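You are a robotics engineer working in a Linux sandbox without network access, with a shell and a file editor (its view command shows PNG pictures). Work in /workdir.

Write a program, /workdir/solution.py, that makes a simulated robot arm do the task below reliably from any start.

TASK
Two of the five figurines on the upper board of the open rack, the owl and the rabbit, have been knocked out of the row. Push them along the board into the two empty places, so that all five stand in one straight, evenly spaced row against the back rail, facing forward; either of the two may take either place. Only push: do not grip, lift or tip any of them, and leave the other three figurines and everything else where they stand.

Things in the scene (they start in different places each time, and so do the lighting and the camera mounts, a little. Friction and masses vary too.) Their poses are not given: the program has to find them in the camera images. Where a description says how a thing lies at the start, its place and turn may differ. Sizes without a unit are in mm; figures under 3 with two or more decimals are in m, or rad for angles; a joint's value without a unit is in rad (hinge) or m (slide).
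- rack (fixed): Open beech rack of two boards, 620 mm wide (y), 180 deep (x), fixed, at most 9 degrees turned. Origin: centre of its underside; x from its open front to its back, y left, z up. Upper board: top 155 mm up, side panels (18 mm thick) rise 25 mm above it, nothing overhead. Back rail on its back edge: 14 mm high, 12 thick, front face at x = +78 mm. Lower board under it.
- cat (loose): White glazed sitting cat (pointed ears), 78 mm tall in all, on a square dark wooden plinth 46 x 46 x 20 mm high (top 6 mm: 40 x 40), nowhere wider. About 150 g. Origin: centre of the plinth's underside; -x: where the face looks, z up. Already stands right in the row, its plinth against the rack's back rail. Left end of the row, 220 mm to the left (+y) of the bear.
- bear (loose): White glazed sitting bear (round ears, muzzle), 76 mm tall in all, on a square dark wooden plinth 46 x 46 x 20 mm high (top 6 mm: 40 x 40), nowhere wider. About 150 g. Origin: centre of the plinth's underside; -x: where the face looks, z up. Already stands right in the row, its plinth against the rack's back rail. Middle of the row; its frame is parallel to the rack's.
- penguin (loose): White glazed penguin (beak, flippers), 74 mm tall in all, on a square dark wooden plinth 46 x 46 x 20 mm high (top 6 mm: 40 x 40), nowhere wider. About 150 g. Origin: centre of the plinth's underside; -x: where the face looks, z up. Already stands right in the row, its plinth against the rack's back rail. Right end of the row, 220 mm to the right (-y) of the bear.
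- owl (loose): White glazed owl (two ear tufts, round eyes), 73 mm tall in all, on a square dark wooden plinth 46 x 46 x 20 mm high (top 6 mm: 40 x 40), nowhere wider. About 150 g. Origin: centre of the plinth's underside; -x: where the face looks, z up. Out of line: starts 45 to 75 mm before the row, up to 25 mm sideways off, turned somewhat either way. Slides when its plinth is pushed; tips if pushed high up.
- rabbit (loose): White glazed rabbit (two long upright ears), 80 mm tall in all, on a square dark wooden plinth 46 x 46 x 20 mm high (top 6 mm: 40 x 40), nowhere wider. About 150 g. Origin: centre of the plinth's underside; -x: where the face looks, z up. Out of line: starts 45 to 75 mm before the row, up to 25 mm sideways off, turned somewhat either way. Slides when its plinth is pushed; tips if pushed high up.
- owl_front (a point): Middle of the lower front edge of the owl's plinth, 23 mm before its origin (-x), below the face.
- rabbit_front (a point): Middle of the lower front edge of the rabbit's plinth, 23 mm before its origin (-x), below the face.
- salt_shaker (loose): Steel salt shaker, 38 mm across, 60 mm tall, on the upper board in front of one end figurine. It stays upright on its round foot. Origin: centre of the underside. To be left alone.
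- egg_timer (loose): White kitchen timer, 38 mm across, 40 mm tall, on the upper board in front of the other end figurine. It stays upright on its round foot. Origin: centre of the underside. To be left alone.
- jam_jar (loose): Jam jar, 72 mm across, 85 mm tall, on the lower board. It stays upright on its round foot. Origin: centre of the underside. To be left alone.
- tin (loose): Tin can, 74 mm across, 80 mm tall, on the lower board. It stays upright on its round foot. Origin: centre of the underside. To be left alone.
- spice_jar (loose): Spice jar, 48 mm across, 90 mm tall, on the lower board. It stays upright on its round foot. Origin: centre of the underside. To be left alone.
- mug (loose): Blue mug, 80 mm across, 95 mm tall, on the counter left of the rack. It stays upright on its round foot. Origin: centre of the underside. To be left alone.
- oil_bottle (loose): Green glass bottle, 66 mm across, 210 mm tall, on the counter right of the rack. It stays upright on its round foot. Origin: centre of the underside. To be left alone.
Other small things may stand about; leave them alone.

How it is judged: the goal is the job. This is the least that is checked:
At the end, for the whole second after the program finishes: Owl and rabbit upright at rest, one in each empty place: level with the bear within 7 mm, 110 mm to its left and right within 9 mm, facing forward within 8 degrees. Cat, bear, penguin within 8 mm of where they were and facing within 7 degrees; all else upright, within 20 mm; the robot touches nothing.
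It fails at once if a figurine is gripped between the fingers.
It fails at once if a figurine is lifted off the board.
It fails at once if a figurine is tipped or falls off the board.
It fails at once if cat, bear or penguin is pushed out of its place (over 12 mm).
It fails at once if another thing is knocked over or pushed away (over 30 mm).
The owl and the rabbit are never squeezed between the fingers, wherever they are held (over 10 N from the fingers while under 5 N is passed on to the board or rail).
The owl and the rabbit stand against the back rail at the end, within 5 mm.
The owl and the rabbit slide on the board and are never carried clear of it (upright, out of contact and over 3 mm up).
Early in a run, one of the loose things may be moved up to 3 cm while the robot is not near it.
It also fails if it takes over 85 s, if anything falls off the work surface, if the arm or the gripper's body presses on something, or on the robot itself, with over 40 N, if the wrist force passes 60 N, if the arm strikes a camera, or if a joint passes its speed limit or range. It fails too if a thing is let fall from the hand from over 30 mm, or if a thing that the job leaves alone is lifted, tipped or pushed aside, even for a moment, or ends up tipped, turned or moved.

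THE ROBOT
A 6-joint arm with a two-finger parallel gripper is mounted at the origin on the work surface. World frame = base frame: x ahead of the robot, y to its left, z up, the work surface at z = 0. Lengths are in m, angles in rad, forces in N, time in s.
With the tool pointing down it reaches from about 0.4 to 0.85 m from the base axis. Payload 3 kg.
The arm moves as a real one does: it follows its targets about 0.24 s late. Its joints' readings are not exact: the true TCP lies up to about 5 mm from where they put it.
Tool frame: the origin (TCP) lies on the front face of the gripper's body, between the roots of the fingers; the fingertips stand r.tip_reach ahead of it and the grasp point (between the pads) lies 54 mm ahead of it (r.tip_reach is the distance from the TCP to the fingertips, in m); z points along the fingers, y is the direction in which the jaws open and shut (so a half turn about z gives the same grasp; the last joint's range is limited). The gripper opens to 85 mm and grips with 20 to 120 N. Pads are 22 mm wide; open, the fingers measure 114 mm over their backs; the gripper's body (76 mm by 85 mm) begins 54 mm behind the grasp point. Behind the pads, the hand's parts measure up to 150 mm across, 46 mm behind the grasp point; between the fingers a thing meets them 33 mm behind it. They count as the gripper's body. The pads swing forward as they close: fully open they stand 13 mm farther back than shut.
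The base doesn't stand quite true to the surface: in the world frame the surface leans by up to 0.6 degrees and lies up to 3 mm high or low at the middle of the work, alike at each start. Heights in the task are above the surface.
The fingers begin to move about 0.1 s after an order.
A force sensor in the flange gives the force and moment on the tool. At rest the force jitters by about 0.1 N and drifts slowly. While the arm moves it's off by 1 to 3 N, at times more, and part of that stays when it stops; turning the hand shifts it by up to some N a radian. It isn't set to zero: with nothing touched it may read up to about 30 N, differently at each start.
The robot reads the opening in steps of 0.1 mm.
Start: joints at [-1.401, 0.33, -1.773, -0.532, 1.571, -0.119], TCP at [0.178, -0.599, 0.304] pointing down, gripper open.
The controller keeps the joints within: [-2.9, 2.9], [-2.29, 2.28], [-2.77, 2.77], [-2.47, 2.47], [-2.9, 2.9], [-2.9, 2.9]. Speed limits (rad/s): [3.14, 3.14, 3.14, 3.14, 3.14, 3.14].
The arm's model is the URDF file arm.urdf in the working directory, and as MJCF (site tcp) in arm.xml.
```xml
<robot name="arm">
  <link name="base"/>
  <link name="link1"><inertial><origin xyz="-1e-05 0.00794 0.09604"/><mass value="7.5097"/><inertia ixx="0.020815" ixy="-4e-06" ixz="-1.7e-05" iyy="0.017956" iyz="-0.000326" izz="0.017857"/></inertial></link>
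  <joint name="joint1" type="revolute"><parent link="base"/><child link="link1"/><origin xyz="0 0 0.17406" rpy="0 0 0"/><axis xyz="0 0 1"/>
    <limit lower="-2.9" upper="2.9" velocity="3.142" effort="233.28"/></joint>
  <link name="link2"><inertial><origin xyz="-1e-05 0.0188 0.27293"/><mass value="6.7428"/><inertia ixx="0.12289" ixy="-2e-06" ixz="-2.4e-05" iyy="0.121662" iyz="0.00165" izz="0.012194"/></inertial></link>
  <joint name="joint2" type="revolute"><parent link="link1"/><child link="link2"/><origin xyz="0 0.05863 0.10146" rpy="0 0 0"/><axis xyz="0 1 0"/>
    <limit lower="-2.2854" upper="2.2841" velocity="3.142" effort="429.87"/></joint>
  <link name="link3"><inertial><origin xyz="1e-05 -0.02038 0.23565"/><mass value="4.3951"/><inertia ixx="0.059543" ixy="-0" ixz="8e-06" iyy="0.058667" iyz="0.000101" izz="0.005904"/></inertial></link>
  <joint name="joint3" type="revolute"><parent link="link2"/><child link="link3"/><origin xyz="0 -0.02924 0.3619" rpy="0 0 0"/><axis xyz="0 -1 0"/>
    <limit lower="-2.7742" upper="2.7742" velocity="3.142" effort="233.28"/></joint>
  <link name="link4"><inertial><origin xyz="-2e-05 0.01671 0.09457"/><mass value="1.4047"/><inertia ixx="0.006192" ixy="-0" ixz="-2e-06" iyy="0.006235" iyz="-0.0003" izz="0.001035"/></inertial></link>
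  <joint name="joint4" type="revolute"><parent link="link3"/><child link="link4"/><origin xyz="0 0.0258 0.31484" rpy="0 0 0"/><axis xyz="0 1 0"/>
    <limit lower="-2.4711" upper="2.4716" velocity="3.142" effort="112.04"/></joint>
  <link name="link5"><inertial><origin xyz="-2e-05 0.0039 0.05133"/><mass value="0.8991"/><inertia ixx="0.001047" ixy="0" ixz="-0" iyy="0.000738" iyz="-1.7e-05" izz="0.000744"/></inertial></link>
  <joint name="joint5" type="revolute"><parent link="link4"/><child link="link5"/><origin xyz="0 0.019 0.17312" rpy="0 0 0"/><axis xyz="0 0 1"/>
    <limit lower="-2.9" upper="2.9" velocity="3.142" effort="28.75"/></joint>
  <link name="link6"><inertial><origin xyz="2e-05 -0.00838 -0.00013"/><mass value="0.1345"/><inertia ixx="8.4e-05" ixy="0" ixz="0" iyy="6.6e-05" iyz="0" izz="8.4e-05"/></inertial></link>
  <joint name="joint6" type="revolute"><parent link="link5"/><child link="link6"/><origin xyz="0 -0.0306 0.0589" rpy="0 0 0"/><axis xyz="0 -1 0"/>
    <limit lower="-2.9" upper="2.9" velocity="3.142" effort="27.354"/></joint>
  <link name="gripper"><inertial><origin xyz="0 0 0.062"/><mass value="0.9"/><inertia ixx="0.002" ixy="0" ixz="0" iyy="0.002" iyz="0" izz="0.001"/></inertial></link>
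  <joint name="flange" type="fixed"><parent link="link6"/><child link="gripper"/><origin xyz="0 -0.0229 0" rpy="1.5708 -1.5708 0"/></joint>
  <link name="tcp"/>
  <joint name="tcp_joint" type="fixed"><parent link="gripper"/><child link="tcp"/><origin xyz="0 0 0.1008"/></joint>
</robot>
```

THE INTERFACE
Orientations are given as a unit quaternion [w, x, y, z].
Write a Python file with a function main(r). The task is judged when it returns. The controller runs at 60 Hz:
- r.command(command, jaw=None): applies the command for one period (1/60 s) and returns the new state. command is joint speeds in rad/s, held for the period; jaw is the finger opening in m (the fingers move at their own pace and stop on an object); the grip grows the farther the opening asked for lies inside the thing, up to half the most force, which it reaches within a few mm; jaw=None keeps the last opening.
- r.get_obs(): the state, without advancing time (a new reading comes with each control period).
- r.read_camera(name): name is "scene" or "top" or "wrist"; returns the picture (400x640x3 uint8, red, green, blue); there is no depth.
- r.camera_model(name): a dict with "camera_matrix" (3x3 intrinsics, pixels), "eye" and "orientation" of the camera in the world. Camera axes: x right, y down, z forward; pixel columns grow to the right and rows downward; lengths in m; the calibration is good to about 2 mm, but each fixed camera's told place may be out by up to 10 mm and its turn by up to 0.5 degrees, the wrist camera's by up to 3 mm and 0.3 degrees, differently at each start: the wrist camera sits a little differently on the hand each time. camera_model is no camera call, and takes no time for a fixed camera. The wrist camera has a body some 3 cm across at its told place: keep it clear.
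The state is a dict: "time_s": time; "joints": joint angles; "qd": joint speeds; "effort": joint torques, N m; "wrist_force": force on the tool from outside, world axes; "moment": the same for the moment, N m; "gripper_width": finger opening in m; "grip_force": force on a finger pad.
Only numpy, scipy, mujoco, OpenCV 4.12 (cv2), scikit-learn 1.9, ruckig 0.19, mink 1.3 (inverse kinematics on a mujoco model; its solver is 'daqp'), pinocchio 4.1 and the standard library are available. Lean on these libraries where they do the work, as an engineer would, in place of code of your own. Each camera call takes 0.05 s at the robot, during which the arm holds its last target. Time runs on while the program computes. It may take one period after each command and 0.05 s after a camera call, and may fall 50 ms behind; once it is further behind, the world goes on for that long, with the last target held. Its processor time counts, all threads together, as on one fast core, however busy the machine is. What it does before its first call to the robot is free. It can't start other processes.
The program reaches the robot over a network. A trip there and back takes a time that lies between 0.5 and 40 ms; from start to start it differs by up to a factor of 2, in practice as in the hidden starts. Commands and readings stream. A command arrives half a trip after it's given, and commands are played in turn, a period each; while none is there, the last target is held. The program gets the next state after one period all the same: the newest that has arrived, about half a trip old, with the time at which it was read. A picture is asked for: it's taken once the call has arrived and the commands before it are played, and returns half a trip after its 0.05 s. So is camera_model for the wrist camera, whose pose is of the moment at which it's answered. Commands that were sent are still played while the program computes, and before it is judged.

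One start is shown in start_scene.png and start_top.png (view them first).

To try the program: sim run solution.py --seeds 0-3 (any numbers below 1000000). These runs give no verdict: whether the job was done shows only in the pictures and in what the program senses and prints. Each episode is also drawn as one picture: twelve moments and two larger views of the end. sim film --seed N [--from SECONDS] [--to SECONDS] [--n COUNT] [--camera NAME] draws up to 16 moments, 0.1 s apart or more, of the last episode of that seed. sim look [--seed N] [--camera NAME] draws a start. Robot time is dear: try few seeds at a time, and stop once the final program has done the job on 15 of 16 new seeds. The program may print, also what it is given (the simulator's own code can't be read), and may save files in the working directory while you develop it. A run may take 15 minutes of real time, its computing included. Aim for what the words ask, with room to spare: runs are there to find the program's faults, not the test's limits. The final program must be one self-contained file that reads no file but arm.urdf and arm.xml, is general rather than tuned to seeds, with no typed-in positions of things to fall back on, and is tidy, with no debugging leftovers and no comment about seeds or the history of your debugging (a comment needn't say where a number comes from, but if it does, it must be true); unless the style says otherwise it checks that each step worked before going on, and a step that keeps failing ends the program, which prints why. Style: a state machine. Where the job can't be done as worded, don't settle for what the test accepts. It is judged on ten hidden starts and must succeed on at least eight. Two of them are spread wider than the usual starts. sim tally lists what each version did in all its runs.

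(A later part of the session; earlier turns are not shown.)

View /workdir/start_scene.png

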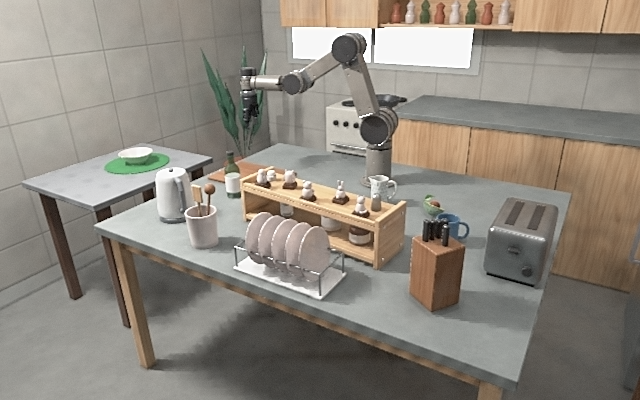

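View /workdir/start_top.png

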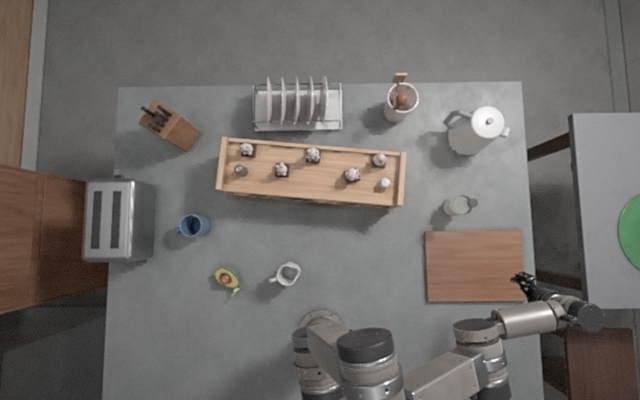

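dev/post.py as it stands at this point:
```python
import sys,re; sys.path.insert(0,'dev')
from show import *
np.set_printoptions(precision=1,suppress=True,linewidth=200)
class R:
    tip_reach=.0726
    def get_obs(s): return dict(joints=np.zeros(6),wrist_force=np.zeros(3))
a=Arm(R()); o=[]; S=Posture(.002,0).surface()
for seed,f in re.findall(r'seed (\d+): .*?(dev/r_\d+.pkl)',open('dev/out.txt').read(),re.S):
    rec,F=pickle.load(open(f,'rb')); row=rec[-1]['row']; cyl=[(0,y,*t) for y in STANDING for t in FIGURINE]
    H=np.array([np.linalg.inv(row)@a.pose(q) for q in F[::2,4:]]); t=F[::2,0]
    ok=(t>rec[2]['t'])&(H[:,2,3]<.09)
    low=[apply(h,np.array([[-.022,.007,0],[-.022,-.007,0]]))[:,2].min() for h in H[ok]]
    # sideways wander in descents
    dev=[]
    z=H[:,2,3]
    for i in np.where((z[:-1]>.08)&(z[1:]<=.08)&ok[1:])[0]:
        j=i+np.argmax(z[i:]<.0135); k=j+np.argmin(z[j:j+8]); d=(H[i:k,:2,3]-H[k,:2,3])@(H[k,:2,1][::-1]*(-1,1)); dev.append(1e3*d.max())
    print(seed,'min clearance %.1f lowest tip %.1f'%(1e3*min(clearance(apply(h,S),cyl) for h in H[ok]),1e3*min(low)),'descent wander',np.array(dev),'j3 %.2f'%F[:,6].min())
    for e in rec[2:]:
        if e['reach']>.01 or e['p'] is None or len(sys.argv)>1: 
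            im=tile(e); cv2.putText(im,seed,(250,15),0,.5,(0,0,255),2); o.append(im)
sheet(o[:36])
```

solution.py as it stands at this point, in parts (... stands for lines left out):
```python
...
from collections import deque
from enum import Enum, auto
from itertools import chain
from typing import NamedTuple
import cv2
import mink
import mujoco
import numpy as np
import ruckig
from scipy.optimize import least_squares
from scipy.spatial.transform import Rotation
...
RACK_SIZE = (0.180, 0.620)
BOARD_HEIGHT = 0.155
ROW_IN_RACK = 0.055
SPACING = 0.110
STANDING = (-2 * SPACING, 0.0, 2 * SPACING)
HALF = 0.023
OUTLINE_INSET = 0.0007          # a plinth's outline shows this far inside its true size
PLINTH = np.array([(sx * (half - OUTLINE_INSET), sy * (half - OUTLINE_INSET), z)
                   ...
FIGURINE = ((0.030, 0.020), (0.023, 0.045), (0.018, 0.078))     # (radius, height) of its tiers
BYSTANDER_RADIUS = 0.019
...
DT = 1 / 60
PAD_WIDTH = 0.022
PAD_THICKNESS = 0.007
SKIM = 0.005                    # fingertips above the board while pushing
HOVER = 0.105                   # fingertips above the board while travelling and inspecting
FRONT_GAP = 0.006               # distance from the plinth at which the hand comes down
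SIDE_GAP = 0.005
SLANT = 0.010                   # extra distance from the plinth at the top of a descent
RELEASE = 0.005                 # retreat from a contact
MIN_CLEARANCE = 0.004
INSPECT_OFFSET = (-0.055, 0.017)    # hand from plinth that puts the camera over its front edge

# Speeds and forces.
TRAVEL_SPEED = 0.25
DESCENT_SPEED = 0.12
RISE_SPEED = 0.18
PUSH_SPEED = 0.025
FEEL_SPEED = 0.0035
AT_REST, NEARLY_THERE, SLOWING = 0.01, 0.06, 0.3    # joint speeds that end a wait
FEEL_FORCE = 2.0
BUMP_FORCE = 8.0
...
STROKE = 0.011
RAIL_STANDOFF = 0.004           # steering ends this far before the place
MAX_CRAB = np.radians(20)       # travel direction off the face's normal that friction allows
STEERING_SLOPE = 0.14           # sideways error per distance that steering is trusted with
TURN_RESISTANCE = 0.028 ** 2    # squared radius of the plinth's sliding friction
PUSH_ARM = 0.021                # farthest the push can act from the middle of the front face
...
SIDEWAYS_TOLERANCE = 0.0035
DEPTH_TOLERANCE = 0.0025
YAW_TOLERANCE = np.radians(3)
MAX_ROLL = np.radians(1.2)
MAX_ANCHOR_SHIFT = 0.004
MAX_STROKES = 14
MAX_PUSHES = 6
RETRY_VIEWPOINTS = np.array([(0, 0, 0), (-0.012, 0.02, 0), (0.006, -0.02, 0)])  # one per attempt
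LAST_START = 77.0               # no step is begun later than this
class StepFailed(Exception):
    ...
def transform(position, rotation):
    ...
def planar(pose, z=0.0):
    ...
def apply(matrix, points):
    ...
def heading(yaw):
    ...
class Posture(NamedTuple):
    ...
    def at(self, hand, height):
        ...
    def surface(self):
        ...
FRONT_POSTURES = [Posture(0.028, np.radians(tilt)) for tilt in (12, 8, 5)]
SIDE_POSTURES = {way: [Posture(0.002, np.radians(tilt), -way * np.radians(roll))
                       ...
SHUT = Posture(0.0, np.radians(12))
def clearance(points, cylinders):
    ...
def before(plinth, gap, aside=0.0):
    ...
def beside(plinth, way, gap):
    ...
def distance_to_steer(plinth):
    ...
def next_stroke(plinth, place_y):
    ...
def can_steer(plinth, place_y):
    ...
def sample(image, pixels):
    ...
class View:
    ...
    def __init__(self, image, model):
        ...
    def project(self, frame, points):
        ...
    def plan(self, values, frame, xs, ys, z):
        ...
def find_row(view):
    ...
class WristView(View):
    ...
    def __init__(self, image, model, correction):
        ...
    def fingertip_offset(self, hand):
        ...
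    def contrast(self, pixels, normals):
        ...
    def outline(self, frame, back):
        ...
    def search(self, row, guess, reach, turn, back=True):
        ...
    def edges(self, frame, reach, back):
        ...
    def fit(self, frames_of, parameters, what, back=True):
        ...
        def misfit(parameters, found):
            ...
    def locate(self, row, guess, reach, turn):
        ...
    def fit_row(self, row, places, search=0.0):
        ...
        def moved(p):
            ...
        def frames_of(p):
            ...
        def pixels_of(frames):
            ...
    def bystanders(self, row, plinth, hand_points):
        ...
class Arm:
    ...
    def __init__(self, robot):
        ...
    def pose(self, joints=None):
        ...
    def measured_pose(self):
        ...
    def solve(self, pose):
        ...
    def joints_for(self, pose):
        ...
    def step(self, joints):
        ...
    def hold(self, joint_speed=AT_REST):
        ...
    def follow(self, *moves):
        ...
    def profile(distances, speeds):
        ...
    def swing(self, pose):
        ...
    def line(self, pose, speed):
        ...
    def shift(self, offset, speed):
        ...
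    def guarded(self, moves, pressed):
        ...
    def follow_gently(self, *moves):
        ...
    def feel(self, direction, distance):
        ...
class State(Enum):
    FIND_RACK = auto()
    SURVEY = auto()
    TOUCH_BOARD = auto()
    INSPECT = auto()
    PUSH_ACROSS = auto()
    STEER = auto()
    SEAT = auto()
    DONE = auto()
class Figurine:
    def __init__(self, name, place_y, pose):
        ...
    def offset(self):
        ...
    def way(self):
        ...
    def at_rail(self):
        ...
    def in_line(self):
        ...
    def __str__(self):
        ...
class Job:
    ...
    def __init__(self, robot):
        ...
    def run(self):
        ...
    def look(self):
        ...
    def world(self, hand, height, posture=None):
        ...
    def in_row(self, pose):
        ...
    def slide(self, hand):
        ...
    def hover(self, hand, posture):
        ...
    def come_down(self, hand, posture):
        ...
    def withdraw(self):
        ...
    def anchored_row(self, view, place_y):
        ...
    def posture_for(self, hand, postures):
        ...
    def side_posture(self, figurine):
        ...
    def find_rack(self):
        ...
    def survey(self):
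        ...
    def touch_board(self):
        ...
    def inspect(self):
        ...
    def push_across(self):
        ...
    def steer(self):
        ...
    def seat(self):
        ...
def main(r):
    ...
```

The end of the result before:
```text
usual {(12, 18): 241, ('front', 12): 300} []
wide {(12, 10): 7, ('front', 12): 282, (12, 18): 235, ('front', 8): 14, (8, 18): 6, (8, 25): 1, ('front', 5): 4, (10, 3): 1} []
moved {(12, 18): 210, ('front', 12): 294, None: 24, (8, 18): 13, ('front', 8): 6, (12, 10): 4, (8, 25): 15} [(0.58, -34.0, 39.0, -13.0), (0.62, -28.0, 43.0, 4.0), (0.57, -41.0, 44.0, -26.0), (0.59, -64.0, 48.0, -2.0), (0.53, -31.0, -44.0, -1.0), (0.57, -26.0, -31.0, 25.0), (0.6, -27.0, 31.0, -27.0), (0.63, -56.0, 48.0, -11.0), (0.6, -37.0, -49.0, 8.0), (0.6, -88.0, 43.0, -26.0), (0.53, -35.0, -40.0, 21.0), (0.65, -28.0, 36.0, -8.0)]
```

```bash
cd /workdir; (cat solution.py; cat <<'E'
FRONT_POSTURES[:]=[Posture(0.028,np.radians(5))]
for w in (-1,1): SIDE_POSTURES[w]=[Posture(0.002,np.radians(8),-w*np.radians(25 if w>0 else 10))]
E
cat dev/hook.py) > dev/stressA.py
(cat solution.py; cat <<'E'
_cs=can_steer
can_steer=lambda p,y: p[0]<-.02 or _cs(p,y)
E
cat dev/hook.py) > dev/stressB.py
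sim run dev/stressA.py --seeds 11 > dev/out.txt; sim run dev/stressB.py --seeds 4 >> dev/out.txt; cat dev/out.txt; python3 dev/post.py
```

View /workdir/dev/t.png

```text
seed 11: ran (56.56 s, 0.74 s of it while the program computed)
  peaks (forces smoothed over 0.04 s; joint_speed as a share of its limit): {'wrist_N': 11.29, 'joint_speed': 0.5}
  printed:
       8.2 feel [-89.6  -2.2   3.1] corr [-0.5  4.   0. ]
    11 s: left figurine 66.2 mm before its place, -18.3 mm left of it, turned 9.1 deg
       posture [  8. -25.] 39.6 [-79.1 237.5  19.   40. ]
       posture [  8. -25.] 39.6 [-79.1 237.5  19.   40. ]
    20 s: left figurine 64.5 mm before its place, -1.2 mm left of it, turned 0.7 deg
       posture [5. 0.] 60.7 [-79.1 236.7  19.   40. ]
       21.8 seen [-62.1 108.7  -0. ] d [ 2.3 -0.2 -0.8] hand [-30.8   0.    7.9]
       24.1 seen [-41.7 108.7   0.7] d [ 1.1 -0.9  0.7] hand [-24.1   1.1   7.5]
       25.5 seen [-21.9 110.3   1. ] d [1.1 0.3 1. ] hand [-24.1   1.1   7.5]
       29.1 feel [-23.8 110.1   7.4] corr [-0.3  3.8 -1.5]
    31 s: left figurine 2.4 mm before its place, 1.4 mm left of it, turned -0.6 deg
    33 s: right figurine 60.6 mm before its place, 15.8 mm left of it, turned 24.9 deg
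       posture [ 8. 10.] 25.1 [ -87.6 -239.    19.    60. ]
       posture [ 8. 10.] 25.1 [ -87.6 -239.    19.    60. ]
    41 s: right figurine 60.4 mm before its place, 0.2 mm left of it, turned 25.0 deg
       posture [5. 0.] 30.1 [ -86.3 -238.4   19.    60. ]
       43.7 seen [ -60.3 -109.2   25.3] d [0.1 0.6 0.3] hand [-29.   -1.    7.9]
       45.8 seen [ -49.6 -108.    17.3] d [0.4 0.8 0.1] hand [-23.6  -0.7   7.2]
       47.1 seen [ -38.5 -108.8    9.1] d [0.7 0.2 0.3] hand [-23.5  -0.8   7.5]
       48.5 seen [ -26.5 -110.6    0.8] d [1.4 0.2 0.8] hand [-23.9  -0.7   7.8]
       49.6 seen [ -14.6 -109.8    0.9] d [0.9 0.2 0.9] hand [-23.9  -0.6   7.4]
       52.9 feel [ -23.9 -110.1    7.3] corr [-0.3  3.8 -1.5]
    55 s: right figurine 0.9 mm before its place, 0.9 mm left of it, turned 0.1 deg
    Done: both figurines stand in the row.
    dev/r_307995.pkl
seed 11 drawn, picture: /workdir/pics/film_23_11.png
1 run
seed 4: ran (58.02 s, 0.73 s of it while the program computed)
  peaks (forces smoothed over 0.04 s; joint_speed as a share of its limit): {'wrist_N': 8.46, 'joint_speed': 0.5}
  printed:
       8.3 feel [-89.7   4.3   3.6] corr [-1.5  0.8  0. ]
    11 s: left figurine 51.3 mm before its place, 24.4 mm left of it, turned 10.3 deg
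       posture [12.  0.] 45.8 [-76.1 233.1  19.   40. ]
       13.7 seen [-51.3 134.1  10.2] d [ 0.1 -0.4 -0.1] hand [-28.7   0.3  10.4]
       15.8 seen [-39.1 130.    5. ] d [1.2 0.7 0.7] hand [-24.1  -0.1  10.1]
       16.8 seen [-30.1 125.7   0.6] d [1.  0.  0.2] hand [-23.9  -0.1  10.1]
       17.8 seen [-21.  122.4  -0.2] d [ 1.  -0.1 -0.2] hand [-24.   -0.2  10.1]
       18.7 seen [-12.  119.4  -0.2] d [ 1.  -0.1 -0.2] hand [-23.9  -0.3  10.1]
       22.2 feel [-23.  117.   10.1] corr [-1.4  0.6 -1. ]
    24 s: left figurine 1.2 mm before its place, 8.4 mm left of it, turned -0.2 deg
       posture [12. 18.] 8.1 [-66.2 219.9  19.   60. ]
       posture [12. 18.] 8.1 [-66.2 219.9  19.   60. ]
    32 s: left figurine 1.1 mm before its place, 1.7 mm left of it, turned 0.1 deg
    34 s: right figurine 48.0 mm before its place, -15.9 mm left of it, turned 24.5 deg
       posture [12.  0.] 12.3 [ -81.2 -236.2   19.    60. ]
       37.1 seen [ -47.5 -125.6   23.7] d [ 0.5  0.4 -0.7] hand [-29.   -0.9  10.5]
       39.5 seen [ -37.7 -124.3   12.1] d [ 1.3  0.1 -0. ] hand [-24.    0.   10.1]
       41.0 seen [ -27.2 -124.8   -0. ] d [ 1.2  0.1 -0. ] hand [-24.    0.   10.1]
       42.0 seen [ -18.6 -123.1   -0. ] d [ 1.3 -1.  -0. ] hand [-24.    0.8  10.6]
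       42.9 seen [ -10.7 -120.7   -0. ] d [ 1.1 -0.1 -0. ] hand [-24.1   1.   10.1]
       46.2 feel [ -23.2 -118.8   10. ] corr [-1.4  0.6 -1. ]
    49 s: right figurine 1.1 mm before its place, -8.8 mm left of it, turned -0.0 deg
       posture [ 12. -18.] 8.1 [ -80.8 -237.1   19.    60. ]
       posture [ 12. -18.] 8.1 [ -80.8 -237.1   19.    60. ]
    57 s: right figurine 1.2 mm before its place, 0.2 mm left of it, turned -0.4 deg
    Done: both figurines stand in the row.
    dev/r_397131.pkl
seed 4 drawn, picture: /workdir/pics/film_24_4.png
1 run
11 min clearance 25.0 lowest tip 3.1 descent wander [-0.6  0.8  0.1 -0.1] j3 -2.39
4 min clearance 6.3 lowest tip 2.5 descent wander [-0.  -0.5 -0.  -0. ] j3 -2.48
```

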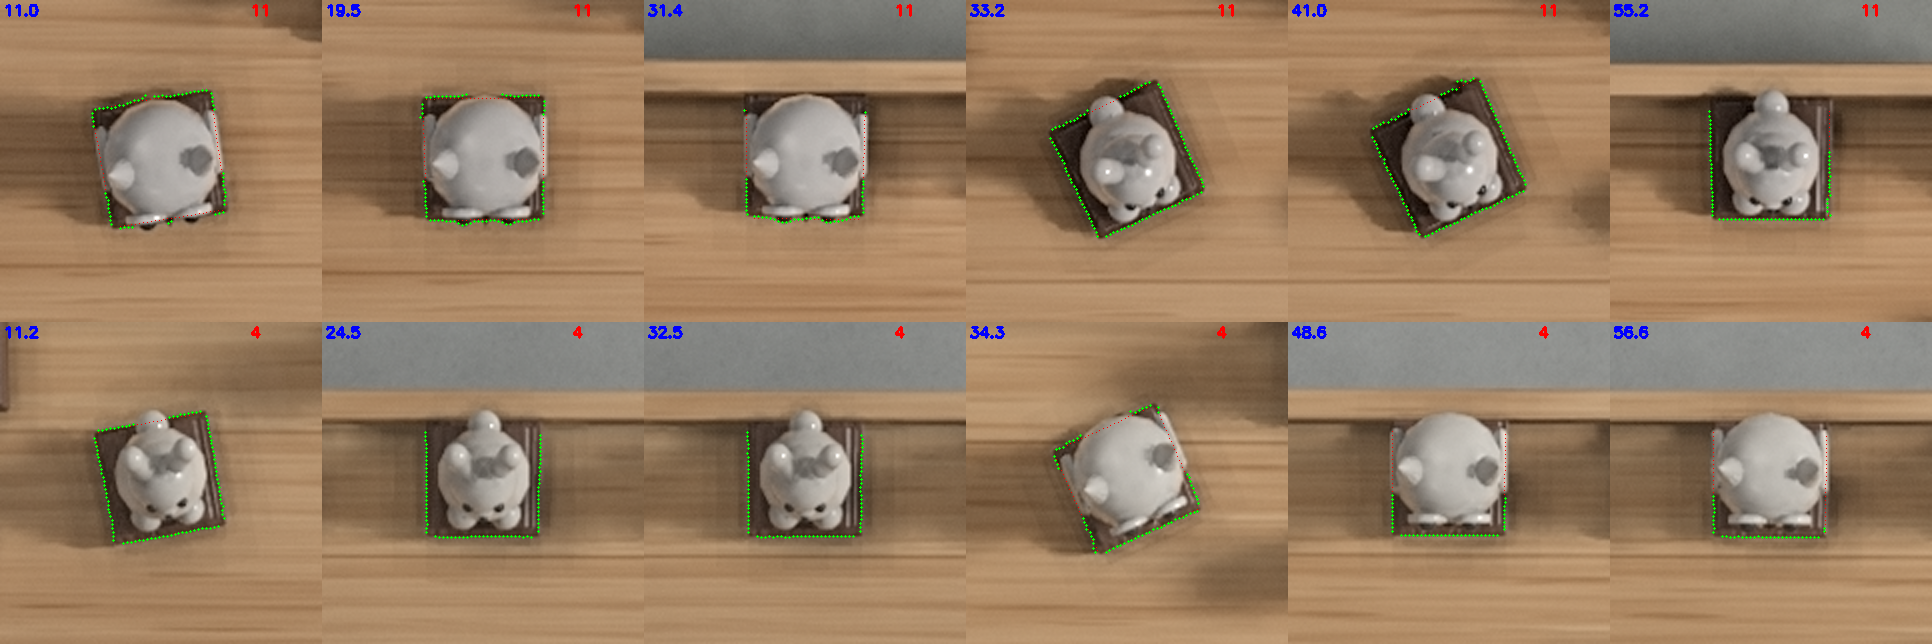

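```bash
cd /workdir; sed -i 's/INSPECT_OFFSET = (-0.055, 0.017)/INSPECT_OFFSET = (-0.058, 0.017)/' solution.py; sed -n '1,185p' solution.py; echo ......; sed -n '/^class Job/,$p' solution.py; awk 'length>104{print FILENAME": "FNR}' solution.py; python3 -m pyflakes solution.py
```

View /workdir/pics/film_24_4.png

```text
"""Push the owl and the rabbit into the two empty places of the row on the rack.

The top camera finds the rack; the wrist camera fits a model of the plinths to its pictures.
A figurine far to one side of its place is first pushed across with the shut fingertips. Then
the two fingertips, held apart at a fixed opening, steer its plinth to the back rail in short
strokes with a look after each, and seat it there by feel.

Most poses are in the row frame: origin under the bear, x to the back rail, y left, z up.
A planar pose is (x, y, yaw). The hand's place is the middle of the fingertips' leading edge.
Units are m, rad, s and N.
"""
from collections import deque
from enum import Enum, auto
from itertools import chain
from typing import NamedTuple

import cv2
import mink
import mujoco
import numpy as np
import ruckig
from scipy.optimize import least_squares
from scipy.spatial.transform import Rotation

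# The rack and what stands on it.
RACK_SIZE = (0.180, 0.620)
BOARD_HEIGHT = 0.155
ROW_IN_RACK = 0.055
SPACING = 0.110
STANDING = (-2 * SPACING, 0.0, 2 * SPACING)
HALF = 0.023
OUTLINE_INSET = 0.0007          # a plinth's outline shows this far inside its true size
PLINTH = np.array([(sx * (half - OUTLINE_INSET), sy * (half - OUTLINE_INSET), z)
                   for half, heights in ((HALF, (0.0, 0.014)), (0.020, (0.020,)))
                   for z in heights for sx in (-1, 1) for sy in (-1, 1)])
FIGURINE = ((0.030, 0.020), (0.023, 0.045), (0.018, 0.078))     # (radius, height) of its tiers
BYSTANDER_RADIUS = 0.019

# The hand.
DT = 1 / 60
PAD_WIDTH = 0.022
PAD_THICKNESS = 0.007
SKIM = 0.005                    # fingertips above the board while pushing
HOVER = 0.105                   # fingertips above the board while travelling and inspecting
FRONT_GAP = 0.006               # distance from the plinth at which the hand comes down
SIDE_GAP = 0.005
SLANT = 0.010                   # extra distance from the plinth at the top of a descent
RELEASE = 0.005                 # retreat from a contact
MIN_CLEARANCE = 0.004
INSPECT_OFFSET = (-0.058, 0.017)    # hand from plinth that puts the camera over its front edge

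# Speeds and forces.
TRAVEL_SPEED = 0.25
DESCENT_SPEED = 0.12
RISE_SPEED = 0.18
PUSH_SPEED = 0.025
FEEL_SPEED = 0.0035
AT_REST, NEARLY_THERE, SLOWING = 0.01, 0.06, 0.3    # joint speeds that end a wait
FEEL_FORCE = 2.0
BUMP_FORCE = 8.0

# Steering a plinth.
STROKE = 0.011
RAIL_STANDOFF = 0.004           # steering ends this far before the place
MAX_CRAB = np.radians(20)       # travel direction off the face's normal that friction allows
STEERING_SLOPE = 0.14           # sideways error per distance that steering is trusted with
TURN_RESISTANCE = 0.028 ** 2    # squared radius of the plinth's sliding friction
PUSH_ARM = 0.021                # farthest the push can act from the middle of the front face

# What counts as placed, and when to give up.
SIDEWAYS_TOLERANCE = 0.0035
DEPTH_TOLERANCE = 0.0025
YAW_TOLERANCE = np.radians(3)
MAX_ROLL = np.radians(1.2)
MAX_ANCHOR_SHIFT = 0.004
MAX_STROKES = 14
MAX_PUSHES = 6
RETRY_VIEWPOINTS = np.array([(0, 0, 0), (-0.012, 0.02, 0), (0.006, -0.02, 0)])  # one per attempt
LAST_START = 77.0               # no step is begun later than this


class StepFailed(Exception):
    """A step did not do what it should have."""


# ---------------------------------------------------------------- geometry

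def transform(position, rotation):
    matrix = np.eye(4)
    matrix[:3, :3] = rotation.as_matrix()
    matrix[:3, 3] = position
    return matrix


def planar(pose, z=0.0):
    return transform((pose[0], pose[1], z), Rotation.from_euler("z", pose[2]))


def apply(matrix, points):
    return points @ matrix[:3, :3].T + matrix[:3, 3]


def heading(yaw):
    return np.array([np.cos(yaw), np.sin(yaw)])


class Posture(NamedTuple):
    """How the hand is held. Tilt leans it away from the figurine, so only the tips meet it."""
    jaw: float
    tilt: float
    roll: float = 0.0

    def at(self, hand, height):
        """Hand frame at a planar pose, with the tips' lowest corner at the given height."""
        drop = PAD_WIDTH * np.sin(self.tilt) + PAD_THICKNESS * abs(np.sin(self.roll))
        lean = Rotation.from_euler("XYX", (self.roll, -self.tilt, np.pi))
        return planar(hand, height + drop) @ transform((0, 0, 0), lean)

    def surface(self):
        """Points on a boxy envelope of pads, finger links and body, in the hand frame."""
        points, span = [], np.linspace(-1, 1, 15)
        for depth in np.arange(0.0, 0.1, 0.004):
            if depth < 0.04:
                boxes = [(0.011, np.interp(depth, (0.012, 0.018), (0.008, 0.015)))]
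            else:
                boxes = [(0.014, np.interp(depth, (0.04, 0.088), (0.027, 0.063)))]
            if depth >= 0.055:
                boxes.append((0.0195, 0.018))
            if depth >= 0.088:
                boxes.append((0.038, 0.043))
            for half_x, half_y in boxes:
                rim = np.array([p for s in span for p in ((s, 1), (s, -1), (1, s), (-1, s))])
                rim = rim * (half_x, half_y + self.jaw / 2) - (PAD_WIDTH / 2, 0)
                points.append(np.c_[rim, np.full(len(rim), -depth)])
        return np.vstack(points)


# In order of preference; the more upright ones take less room and reach closer to the arm's base.
# Rolling leans the hand to the rack's open front, which lifts its links clear of the row.
FRONT_POSTURES = [Posture(0.028, np.radians(tilt)) for tilt in (12, 8, 5)]
SIDE_POSTURES = {way: [Posture(0.002, np.radians(tilt), -way * np.radians(roll))
                       for tilt, roll in ((12, 18), (12, 10), (8, 18), (8, 25), (8, 10), (10, 3))]
                 for way in (-1, 1)}
SHUT = Posture(0.0, np.radians(12))


def clearance(points, cylinders):
    """Least distance from the points to upright cylinders (x, y, radius, height)."""
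    x, y, radius, height = np.array(cylinders).T[:, :, None]
    beside = np.hypot(points[:, 0] - x, points[:, 1] - y) - radius
    return np.hypot(beside.clip(0), (points[:, 2] - height).clip(0)).min()


def before(plinth, gap, aside=0.0):
    """Planar hand pose square to the plinth's front face, `gap` from it and `aside` to the left."""
    return np.append(apply(planar(plinth), np.array([-HALF - gap, aside, 0.0]))[:2], plinth[2])


def beside(plinth, way, gap):
    """Planar hand pose level with the plinth's centre, to push it to the left (+1) or right."""
    face = plinth[2] + way * np.pi / 2
    yaw = way * min(abs(face), np.pi / 2)
    overhang = (PAD_THICKNESS + 0.001) * abs(np.tan(face - yaw))
    reach = HALF / np.cos(plinth[2]) + overhang + gap
    return np.array([plinth[0], plinth[1] - way * reach, yaw])


def distance_to_steer(plinth):
    """How far the plinth may go on without feeling for the rail; 0 if not worth a stroke."""
    distance = HALF - plinth[0] - HALF * np.abs(heading(plinth[2])).sum() - RAIL_STANDOFF
    return distance if distance > 0.002 else 0.0


def next_stroke(plinth, place_y):
    """The plinth's pose after one stroke that squares it and aims its front face at the place."""
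    to_go, yaw = distance_to_steer(plinth), plinth[2]
    front = before(plinth, 0.0)[:2]
    aside = place_y - front[1]
    straight = abs(aside) < 0.002 and abs(yaw) < np.radians(6)
    length = to_go / np.ceil(to_go / (2 * STROKE if straight else STROKE))
    bearing = np.arctan2(aside, max(to_go / 2, length))

    # Turn no faster than a push from one fingertip can, given the push's sideways part.
    crab = np.clip(bearing - yaw, -MAX_CRAB, MAX_CRAB)
    moments = np.array([-PUSH_ARM, PUSH_ARM]) - HALF * np.tan(crab)
......
class Job:
    """The state machine: each step checks its own result and returns the next state."""

    def __init__(self, robot):
        self.robot = robot
        self.arm = Arm(robot)
        self.camera_correction = np.zeros(3)
        self.failures = dict.fromkeys(State, 0)     # in a row, for each step
        self.surveyed_row = None
        self.row = None             # the surveyed row, anchored near the current place
        self.waiting = []           # figurines not yet placed, the current one first
        self.obstacles = []
        self.posture = SHUT

    def run(self):
        steps = {State.FIND_RACK: self.find_rack, State.SURVEY: self.survey,
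                 State.TOUCH_BOARD: self.touch_board, State.INSPECT: self.inspect,
                 State.PUSH_ACROSS: self.push_across, State.STEER: self.steer,
                 State.SEAT: self.seat}
        pushing = (State.PUSH_ACROSS, State.STEER, State.SEAT)
        state = State.FIND_RACK
        while state is not State.DONE:
            if self.arm.state["time_s"] > LAST_START:
                self.withdraw()
                print(f"Stopped: out of time before {state.name}.")
                return
            try:
                following = steps[state]()
                self.failures[state] = 0
                state = following
            except StepFailed as reason:
                self.withdraw()
                self.failures[state] += 1
                if self.failures[state] == len(RETRY_VIEWPOINTS):
                    print(f"Stopped: {state.name} keeps failing: {reason}.")
                    return
                print(f"{state.name} failed, trying again: {reason}.")
                state = State.INSPECT if state in pushing else state
        print("Done: both figurines stand in the row.")

    # Helpers.

    def look(self):
        return WristView(self.robot.read_camera("wrist"), self.robot.camera_model("wrist"),
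                         self.camera_correction)

    def world(self, hand, height, posture=None):
        return self.row @ (posture or self.posture).at(hand, height)

    def in_row(self, pose):
        return np.linalg.inv(self.row) @ pose

    def slide(self, hand):
        return self.arm.line(self.world(hand, SKIM), PUSH_SPEED)

    def hover(self, hand, posture):
        self.posture, self.arm.jaw = posture, posture.jaw
        return self.arm.line(self.world(hand, HOVER), TRAVEL_SPEED)

    def come_down(self, hand, posture):
        above = hand - np.append(SLANT * heading(hand[2]), 0.0)
        self.arm.follow(self.hover(above, posture), self.arm.hold(NEARLY_THERE))
        self.arm.follow_gently(self.arm.line(self.world(hand, SKIM), DESCENT_SPEED))

    def withdraw(self):
        """Back away from the plinth and rise above the figurines."""
        if self.row is None:
            return
        rise = HOVER - self.in_row(self.arm.pose())[2, 3]
        if rise > 0:
            ahead = np.cross(self.row[:3, 2], self.arm.pose()[:3, 1])
            self.arm.follow(self.arm.shift(-0.003 * ahead, PUSH_SPEED), self.arm.hold(NEARLY_THERE),
                            self.arm.shift(rise * self.row[:3, 2] - SLANT * ahead, RISE_SPEED),
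                            self.arm.hold(SLOWING))

    def anchored_row(self, view, place_y):
        """The surveyed row, shifted onto the place's two neighbours if they are seen well."""
        row, place = self.surveyed_row.copy(), np.array([0.0, place_y, 0.0])
        try:
            shift = apply(view.fit_row(row, (0.0, 2 * place_y)), place) - apply(row, place)
        except StepFailed:
            return row
        if np.abs(shift).max() < MAX_ANCHOR_SHIFT:
            row[:3, 3] += shift
        return row

    def posture_for(self, hand, postures):
        """The first posture that is in reach and clear of all other things, or None."""
        for posture in postures:
            points = apply(posture.at(hand, SKIM), posture.surface())
            leeway = self.world(hand - (0.008, 0, 0), SKIM, posture)
            if clearance(points, self.obstacles) > MIN_CLEARANCE and self.arm.solve(leeway) is not None:
                return posture
        return None

    def side_posture(self, figurine):
        return self.posture_for(beside(figurine.pose, figurine.way, SIDE_GAP),
                                SIDE_POSTURES[figurine.way])

    # Steps.

    def find_rack(self):
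        self.row = find_row(View(self.robot.read_camera("top"), self.robot.camera_model("top")))
        self.arm.jaw = SHUT.jaw
        self.arm.follow(self.arm.shift((0, 0, 0.12), TRAVEL_SPEED))
        return State.SURVEY

    def survey(self):
        """From above the row: calibrate the camera on the tips and find all five plinths."""
        hand = (-0.06, 0, 0) + RETRY_VIEWPOINTS[self.failures[State.SURVEY]]
        self.arm.follow(self.arm.swing(self.world(hand, 0.2)), self.arm.hold())
        self.camera_correction += self.look().fingertip_offset(self.arm.measured_pose())
        view = self.look()
        self.row = view.fit_row(self.row, STANDING, search=0.035)
        self.waiting = [Figurine(name, y, view.locate(self.row, (-0.065, y, 0), 0.06, np.pi / 4))
                        for name, y in (("left", SPACING), ("right", -SPACING))]
        return State.TOUCH_BOARD

    def touch_board(self):
        """Feel the board between the two loose figurines; that gives the camera's depth error."""
        hand = (-0.09, np.mean([figurine.pose[1] for figurine in self.waiting]), 0)
        self.arm.follow(self.hover(hand, SHUT))
        self.arm.follow_gently(self.arm.line(self.world(hand, 0.004), DESCENT_SPEED))
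        up = self.row[:3, 2]
        contact = self.arm.feel(-up, 0.016)
        if contact is None:
            raise StepFailed("the board is not felt where it is seen")
        error = (contact - self.world(hand, 0.0))[:3, 3] @ up
        camera = np.linalg.inv(self.look().from_world)
        sight = contact[:3, 3] - camera[:3, 3]
        shift = sight * error / (sight @ up)
        self.row[:3, 3] += shift
        self.surveyed_row = self.row
        self.camera_correction -= shift @ camera[:3, :3]
        self.withdraw()
        return State.INSPECT

    def inspect(self):
        """Measure the current figurine from above and choose what to do with it."""
        figurine = self.waiting[0]
        hand = np.append(figurine.pose[:2] + INSPECT_OFFSET, 0.0)
        hand += RETRY_VIEWPOINTS[self.failures[State.INSPECT]]
        self.arm.follow(self.hover(hand, FRONT_POSTURES[0]), self.arm.hold())
        view = self.look()
        self.row = self.anchored_row(view, figurine.place_y)
        reach = 0.015 if figurine.pushes and not any(self.failures.values()) else 0.04
        figurine.pose = view.locate(self.row, figurine.pose, reach, np.radians(30))
        print(f"{self.arm.state['time_s']:.0f} s: {figurine}")

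        if figurine.at_rail() and figurine.in_line():
            self.waiting.pop(0)
            return State.INSPECT if self.waiting else State.DONE
        if figurine.pushes == MAX_PUSHES:
            raise StepFailed(f"{MAX_PUSHES} pushes leave the {figurine}")
        self.obstacles = [(0.0, place, *tier) for place in STANDING for tier in FIGURINE]
        self.obstacles += view.bystanders(self.row, figurine.pose,
                                          apply(self.arm.pose(), self.posture.surface()))
        state = State.STEER
        if not can_steer(figurine.pose, figurine.place_y):
            if self.side_posture(figurine) is not None:
                state = State.PUSH_ACROSS
            elif figurine.at_rail():
                raise StepFailed(f"no room for the hand beside the {figurine}")
        figurine.pushes += 1
        return state

    def push_across(self):
        """Push the plinth sideways until it is in front of its place."""
        figurine = self.waiting[0]
        hand = beside(figurine.pose, figurine.way, SIDE_GAP)
        self.come_down(hand, self.side_posture(figurine))
        self.arm.follow_gently(self.slide(hand + (0, figurine.way * SIDE_GAP - figurine.offset, 0)))
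        figurine.pose[1] = figurine.place_y
        self.withdraw()
        return State.INSPECT

    def steer(self):
        """Push the plinth by its front face to just before the rail, looking between strokes."""
        figurine = self.waiting[0]
        hand = before(figurine.pose, FRONT_GAP)
        posture = self.posture_for(hand, FRONT_POSTURES)
        if posture is None:
            raise StepFailed(f"no room for the hand before the {figurine}")
        self.come_down(hand, posture)
        for _ in range(MAX_STROKES):
            if distance_to_steer(figurine.pose) > 0:
                figurine.pose = self.look().locate(self.row, figurine.pose, 0.006, np.radians(12))
            if distance_to_steer(figurine.pose) == 0:
                return State.SEAT
            ahead, aside = (hand[:2] - before(figurine.pose, 0.0)[:2]) @ planar(figurine.pose)[:2, :2]
            if max(abs(ahead), abs(aside)) > 0.003:
                self.arm.follow_gently(self.slide(before(figurine.pose, 0.0005)))
                aside = 0.0
            figurine.pose = next_stroke(figurine.pose, figurine.place_y)
            hand = before(figurine.pose, 0.0, aside)
            self.arm.follow_gently(self.slide(hand))
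        raise StepFailed("the plinth does not follow the push")

    def seat(self):
        """Press the plinth lightly against the rail, which squares it."""
        figurine = self.waiting[0]
        x, y, yaw = figurine.pose
        hand = before(np.array([x, y, 0.0]), 0.0005 + HALF * abs(np.sin(yaw)))
        self.arm.follow_gently(self.slide(hand))
        contact = self.arm.feel(self.row[:3, 0], -HALF - hand[0] + 0.005)
        if contact is None:
            raise StepFailed("the rail is not felt where it is seen")
        figurine.pose = np.array([self.in_row(contact)[0, 3] + HALF, y, 0.0])
        if figurine.pose[0] < -0.004:
            raise StepFailed("the plinth is held up before the rail")
        self.withdraw()
        return State.INSPECT


def main(r):
    Job(r).run()
```

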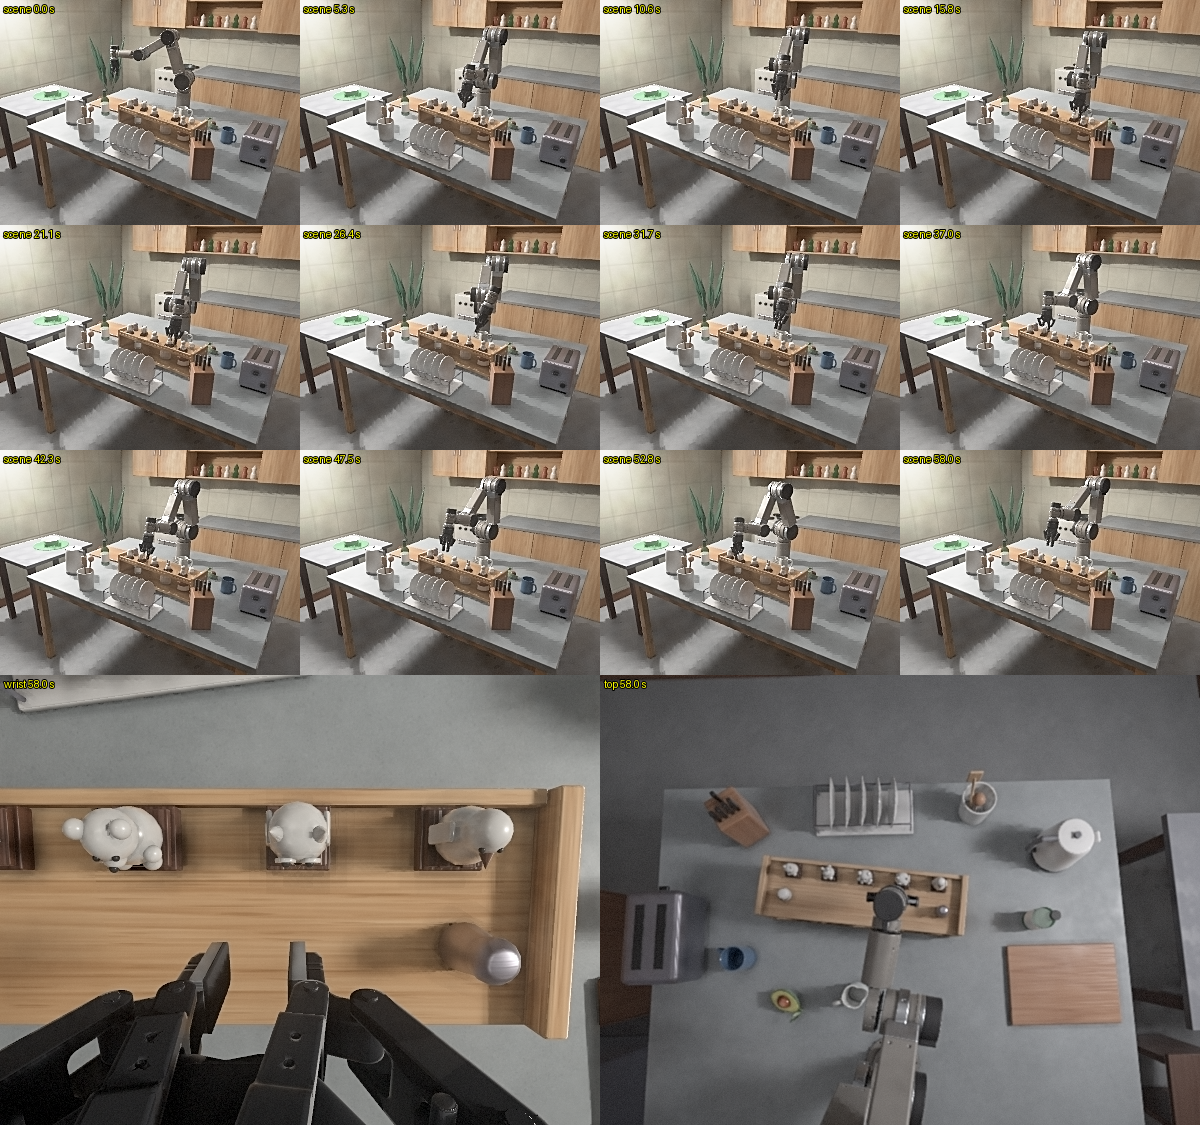

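```bash
cd /workdir; python3 - <<'E'
s=open('solution.py').read()
def rep(a,b):
    global s
    assert s.count(a)>=1,a
    s=s.replace(a,b)
rep("self.world(hand, 0.004), DESCENT","self.world(hand, 0.006), DESCENT")
rep("self.arm.feel(-up, 0.016)","self.arm.feel(-up, 0.018)")
rep("    beside = np.hypot","    outside = np.hypot"); rep("np.hypot(beside.clip(0)","np.hypot(outside.clip(0)")
rep("""each step checks its own result and returns the next state.""","""a step returns the next state or fails; INSPECT checks every push.""")
rep("""            leeway = self.world(hand - (0.008, 0, 0), SKIM, posture)
            if clearance(points, self.obstacles) > MIN_CLEARANCE and self.arm.solve(leeway) is not None:
""","""            if clearance(points, self.obstacles) < MIN_CLEARANCE:
                continue
            if self.arm.solve(self.world(hand - (REACH_RESERVE, 0, 0), SKIM, posture)) is not None:
""")
rep("MIN_CLEARANCE = 0.004\n","MIN_CLEARANCE = 0.004\nREACH_RESERVE = 0.008           # room to back away before the elbow meets its limit\n")
rep("MAX_ROLL = np.radians(1.2)\nMAX_ANCHOR_SHIFT = 0.004\n","MAX_ROLL = np.radians(1.2)      # a row that seems to lean more than this is a false fit\nMAX_ANCHOR_SHIFT = 0.004        # and so is a close look that moves the row by more than this\n")
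open('solution.py','w').write(s)
E
cat > dev/ends.py <<'E'
import re,sys,cv2,numpy as np
o=[]
for seed,f in re.findall(r'seed (\d+) drawn, picture: (\S+)',open(sys.argv[1]).read()):
    im=cv2.imread(f); w=im[760:1020,:600]; t=cv2.resize(im[810:990,720:1040],(462,260),interpolation=cv2.INTER_CUBIC)
    x=np.hstack([w,t]); cv2.putText(x,seed,(5,250),0,.8,(0,0,255),2); o.append(x)
cv2.imwrite('dev/t.png',np.vstack([np.hstack(o[i:i+2]) for i in range(0,len(o),2)]))
E
sim run solution.py --seeds 100-105 > dev/f1.txt; grep -v -e printed -e drawn dev/f1.txt; python3 dev/ends.py dev/f1.txt
```

View /workdir/dev/t.png

```text
seed 100: ran (58.99 s, 0.82 s of it while the program computed)
  peaks (forces smoothed over 0.04 s; joint_speed as a share of its limit): {'wrist_N': 8.79, 'joint_speed': 0.5}
    SURVEY failed, trying again: the standing figurines do not look evenly spaced.
    13 s: left figurine 59.3 mm before its place, 5.0 mm left of it, turned 25.1 deg
    20 s: left figurine 59.4 mm before its place, 0.9 mm left of it, turned 25.4 deg
    34 s: left figurine 1.9 mm before its place, 0.1 mm left of it, turned -0.2 deg
    36 s: right figurine 60.2 mm before its place, 13.6 mm left of it, turned 25.6 deg
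    43 s: right figurine 60.8 mm before its place, 0.4 mm left of it, turned 26.7 deg
    58 s: right figurine 1.7 mm before its place, -0.4 mm left of it, turned 0.2 deg
    Done: both figurines stand in the row.
seed 101: ran (57.58 s, 0.7 s of it while the program computed)
  peaks (forces smoothed over 0.04 s; joint_speed as a share of its limit): {'wrist_N': 7.85, 'joint_speed': 0.5}
    12 s: left figurine 74.0 mm before its place, 19.7 mm left of it, turned 0.2 deg
    21 s: left figurine 74.0 mm before its place, 1.4 mm left of it, turned 0.8 deg
    34 s: left figurine 1.5 mm before its place, 1.2 mm left of it, turned -0.1 deg
    36 s: right figurine 65.4 mm before its place, 7.6 mm left of it, turned -6.0 deg
    44 s: right figurine 64.7 mm before its place, 1.7 mm left of it, turned -2.5 deg
    56 s: right figurine 1.7 mm before its place, 1.4 mm left of it, turned 0.0 deg
    Done: both figurines stand in the row.
seed 102: stopped at 5.11 s: the program stopped with an error, or used up its computing time (5.11 s, 0.41 s of it while the program computed)
  peaks (forces smoothed over 0.04 s; joint_speed as a share of its limit): {'wrist_N': 2.62, 'joint_speed': 0.29}
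    Traceback (most recent call last):
      File "/workdir/solution.py", line 593, in run
        following = steps[state]()
      File "/workdir/solution.py", line 689, in touch_board
        self.arm.follow_gently(self.arm.line(self.world(hand, 0.006), DESCENT_SPEED))
        ~~~~~~~~~~~~~~~~~~~~~~^^^^^^^^^^^^^^^^^^^^^^^^^^^^^^^^^^^^^^^^^^^^^^^^^^^^^^^
      File "/workdir/solution.py", line 518, in follow_gently
        if self.guarded(moves, lambda force: np.linalg.norm(force) > BUMP_FORCE) is not None:
           ~~~~~~~~~~~~^^^^^^^^^^^^^^^^^^^^^^^^^^^^^^^^^^^^^^^^^^^^^^^^^^^^^^^^^
      File "/workdir/solution.py", line 505, in guarded
        for joints in chain(*moves, self.hold()):
                      ~~~~~^^^^^^^^^^^^^^^^^^^^^
      File "/workdir/solution.py", line 490, in line
        yield self.joints_for(transform(start[:3, 3] + share * shift,
              ~~~~~~~~~~~~~~~^^^^^^^^^^^^^^^^^^^^^^^^^^^^^^^^^^^^^^^^
      File "/workdir/solution.py", line 443, in joints_for
        raise StepFailed("a hand pose is out of reach")
    program.StepFailed: a hand pose is out of reach
    
    During handling of the above exception, another exception occurred:
    
    Traceback (most recent call last):
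      File "/workdir/solution.py", line 782, in main
        Job(r).run()
        ~~~~~~~~~~^^
      File "/workdir/solution.py", line 597, in run
        self.withdraw()
        ~~~~~~~~~~~~~^^
      File "/workdir/solution.py", line 637, in withdraw
        self.arm.follow(self.arm.shift(-0.003 * ahead, PUSH_SPEED), self.arm.hold(NEARLY_THERE),
        ~~~~~~~~~~~~~~~^^^^^^^^^^^^^^^^^^^^^^^^^^^^^^^^^^^^^^^^^^^^^^^^^^^^^^^^^^^^^^^^^^^^^^^^^
      File "/workdir/solution.py", line 461, in follow
        for joints in chain(*moves):
                      ~~~~~^^^^^^^^
      File "/workdir/solution.py", line 497, in shift
        yield from self.line(goal, speed)
      File "/workdir/solution.py", line 490, in line
        yield self.joints_for(transform(start[:3, 3] + share * shift,
              ~~~~~~~~~~~~~~~^^^^^^^^^^^^^^^^^^^^^^^^^^^^^^^^^^^^^^^^
      File "/workdir/solution.py", line 443, in joints_for
        raise StepFailed("a hand pose is out of reach")
    program.StepFailed: a hand pose is out of reach
seed 103: ran (56.63 s, 0.75 s of it while the program computed)
  peaks (forces smoothed over 0.04 s; joint_speed as a share of its limit): {'wrist_N': 9.31, 'joint_speed': 0.5}
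    12 s: left figurine 46.4 mm before its place, -9.4 mm left of it, turned -15.9 deg
    20 s: left figurine 46.5 mm before its place, 0.4 mm left of it, turned -17.0 deg
    32 s: left figurine 0.6 mm before its place, 0.8 mm left of it, turned 0.1 deg
    34 s: right figurine 73.6 mm before its place, 21.3 mm left of it, turned -12.8 deg
    42 s: right figurine 69.5 mm before its place, 2.4 mm left of it, turned -2.3 deg
    55 s: right figurine 0.5 mm before its place, 0.7 mm left of it, turned -0.2 deg
    Done: both figurines stand in the row.
seed 104: ran (57.15 s, 0.73 s of it while the program computed)
  peaks (forces smoothed over 0.04 s; joint_speed as a share of its limit): {'wrist_N': 9.94, 'joint_speed': 0.51}
    SURVEY failed, trying again: the standing figurines do not look evenly spaced.
    13 s: left figurine 50.2 mm before its place, -14.2 mm left of it, turned -7.3 deg
    21 s: left figurine 48.5 mm before its place, 0.0 mm left of it, turned -7.2 deg
    33 s: left figurine 1.3 mm before its place, 1.1 mm left of it, turned -0.2 deg
    35 s: right figurine 67.5 mm before its place, 14.8 mm left of it, turned 3.3 deg
    43 s: right figurine 66.3 mm before its place, 0.6 mm left of it, turned 5.8 deg
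    56 s: right figurine 1.3 mm before its place, 0.7 mm left of it, turned 0.4 deg
    Done: both figurines stand in the row.
seed 105: ran (55.72 s, 0.69 s of it while the program computed)
  peaks (forces smoothed over 0.04 s; joint_speed as a share of its limit): {'wrist_N': 8.7, 'joint_speed': 0.5}
    12 s: left figurine 66.3 mm before its place, -8.9 mm left of it, turned -3.0 deg
    20 s: left figurine 65.4 mm before its place, 0.5 mm left of it, turned -4.6 deg
    33 s: left figurine 2.7 mm before its place, 2.3 mm left of it, turned -0.5 deg
    40 s: left figurine 1.0 mm before its place, 2.6 mm left of it, turned 0.0 deg
    41 s: right figurine 60.3 mm before its place, 5.1 mm left of it, turned 12.1 deg
    54 s: right figurine 1.0 mm before its place, 1.5 mm left of it, turned 0.3 deg
    Done: both figurines stand in the row.
6 run
```

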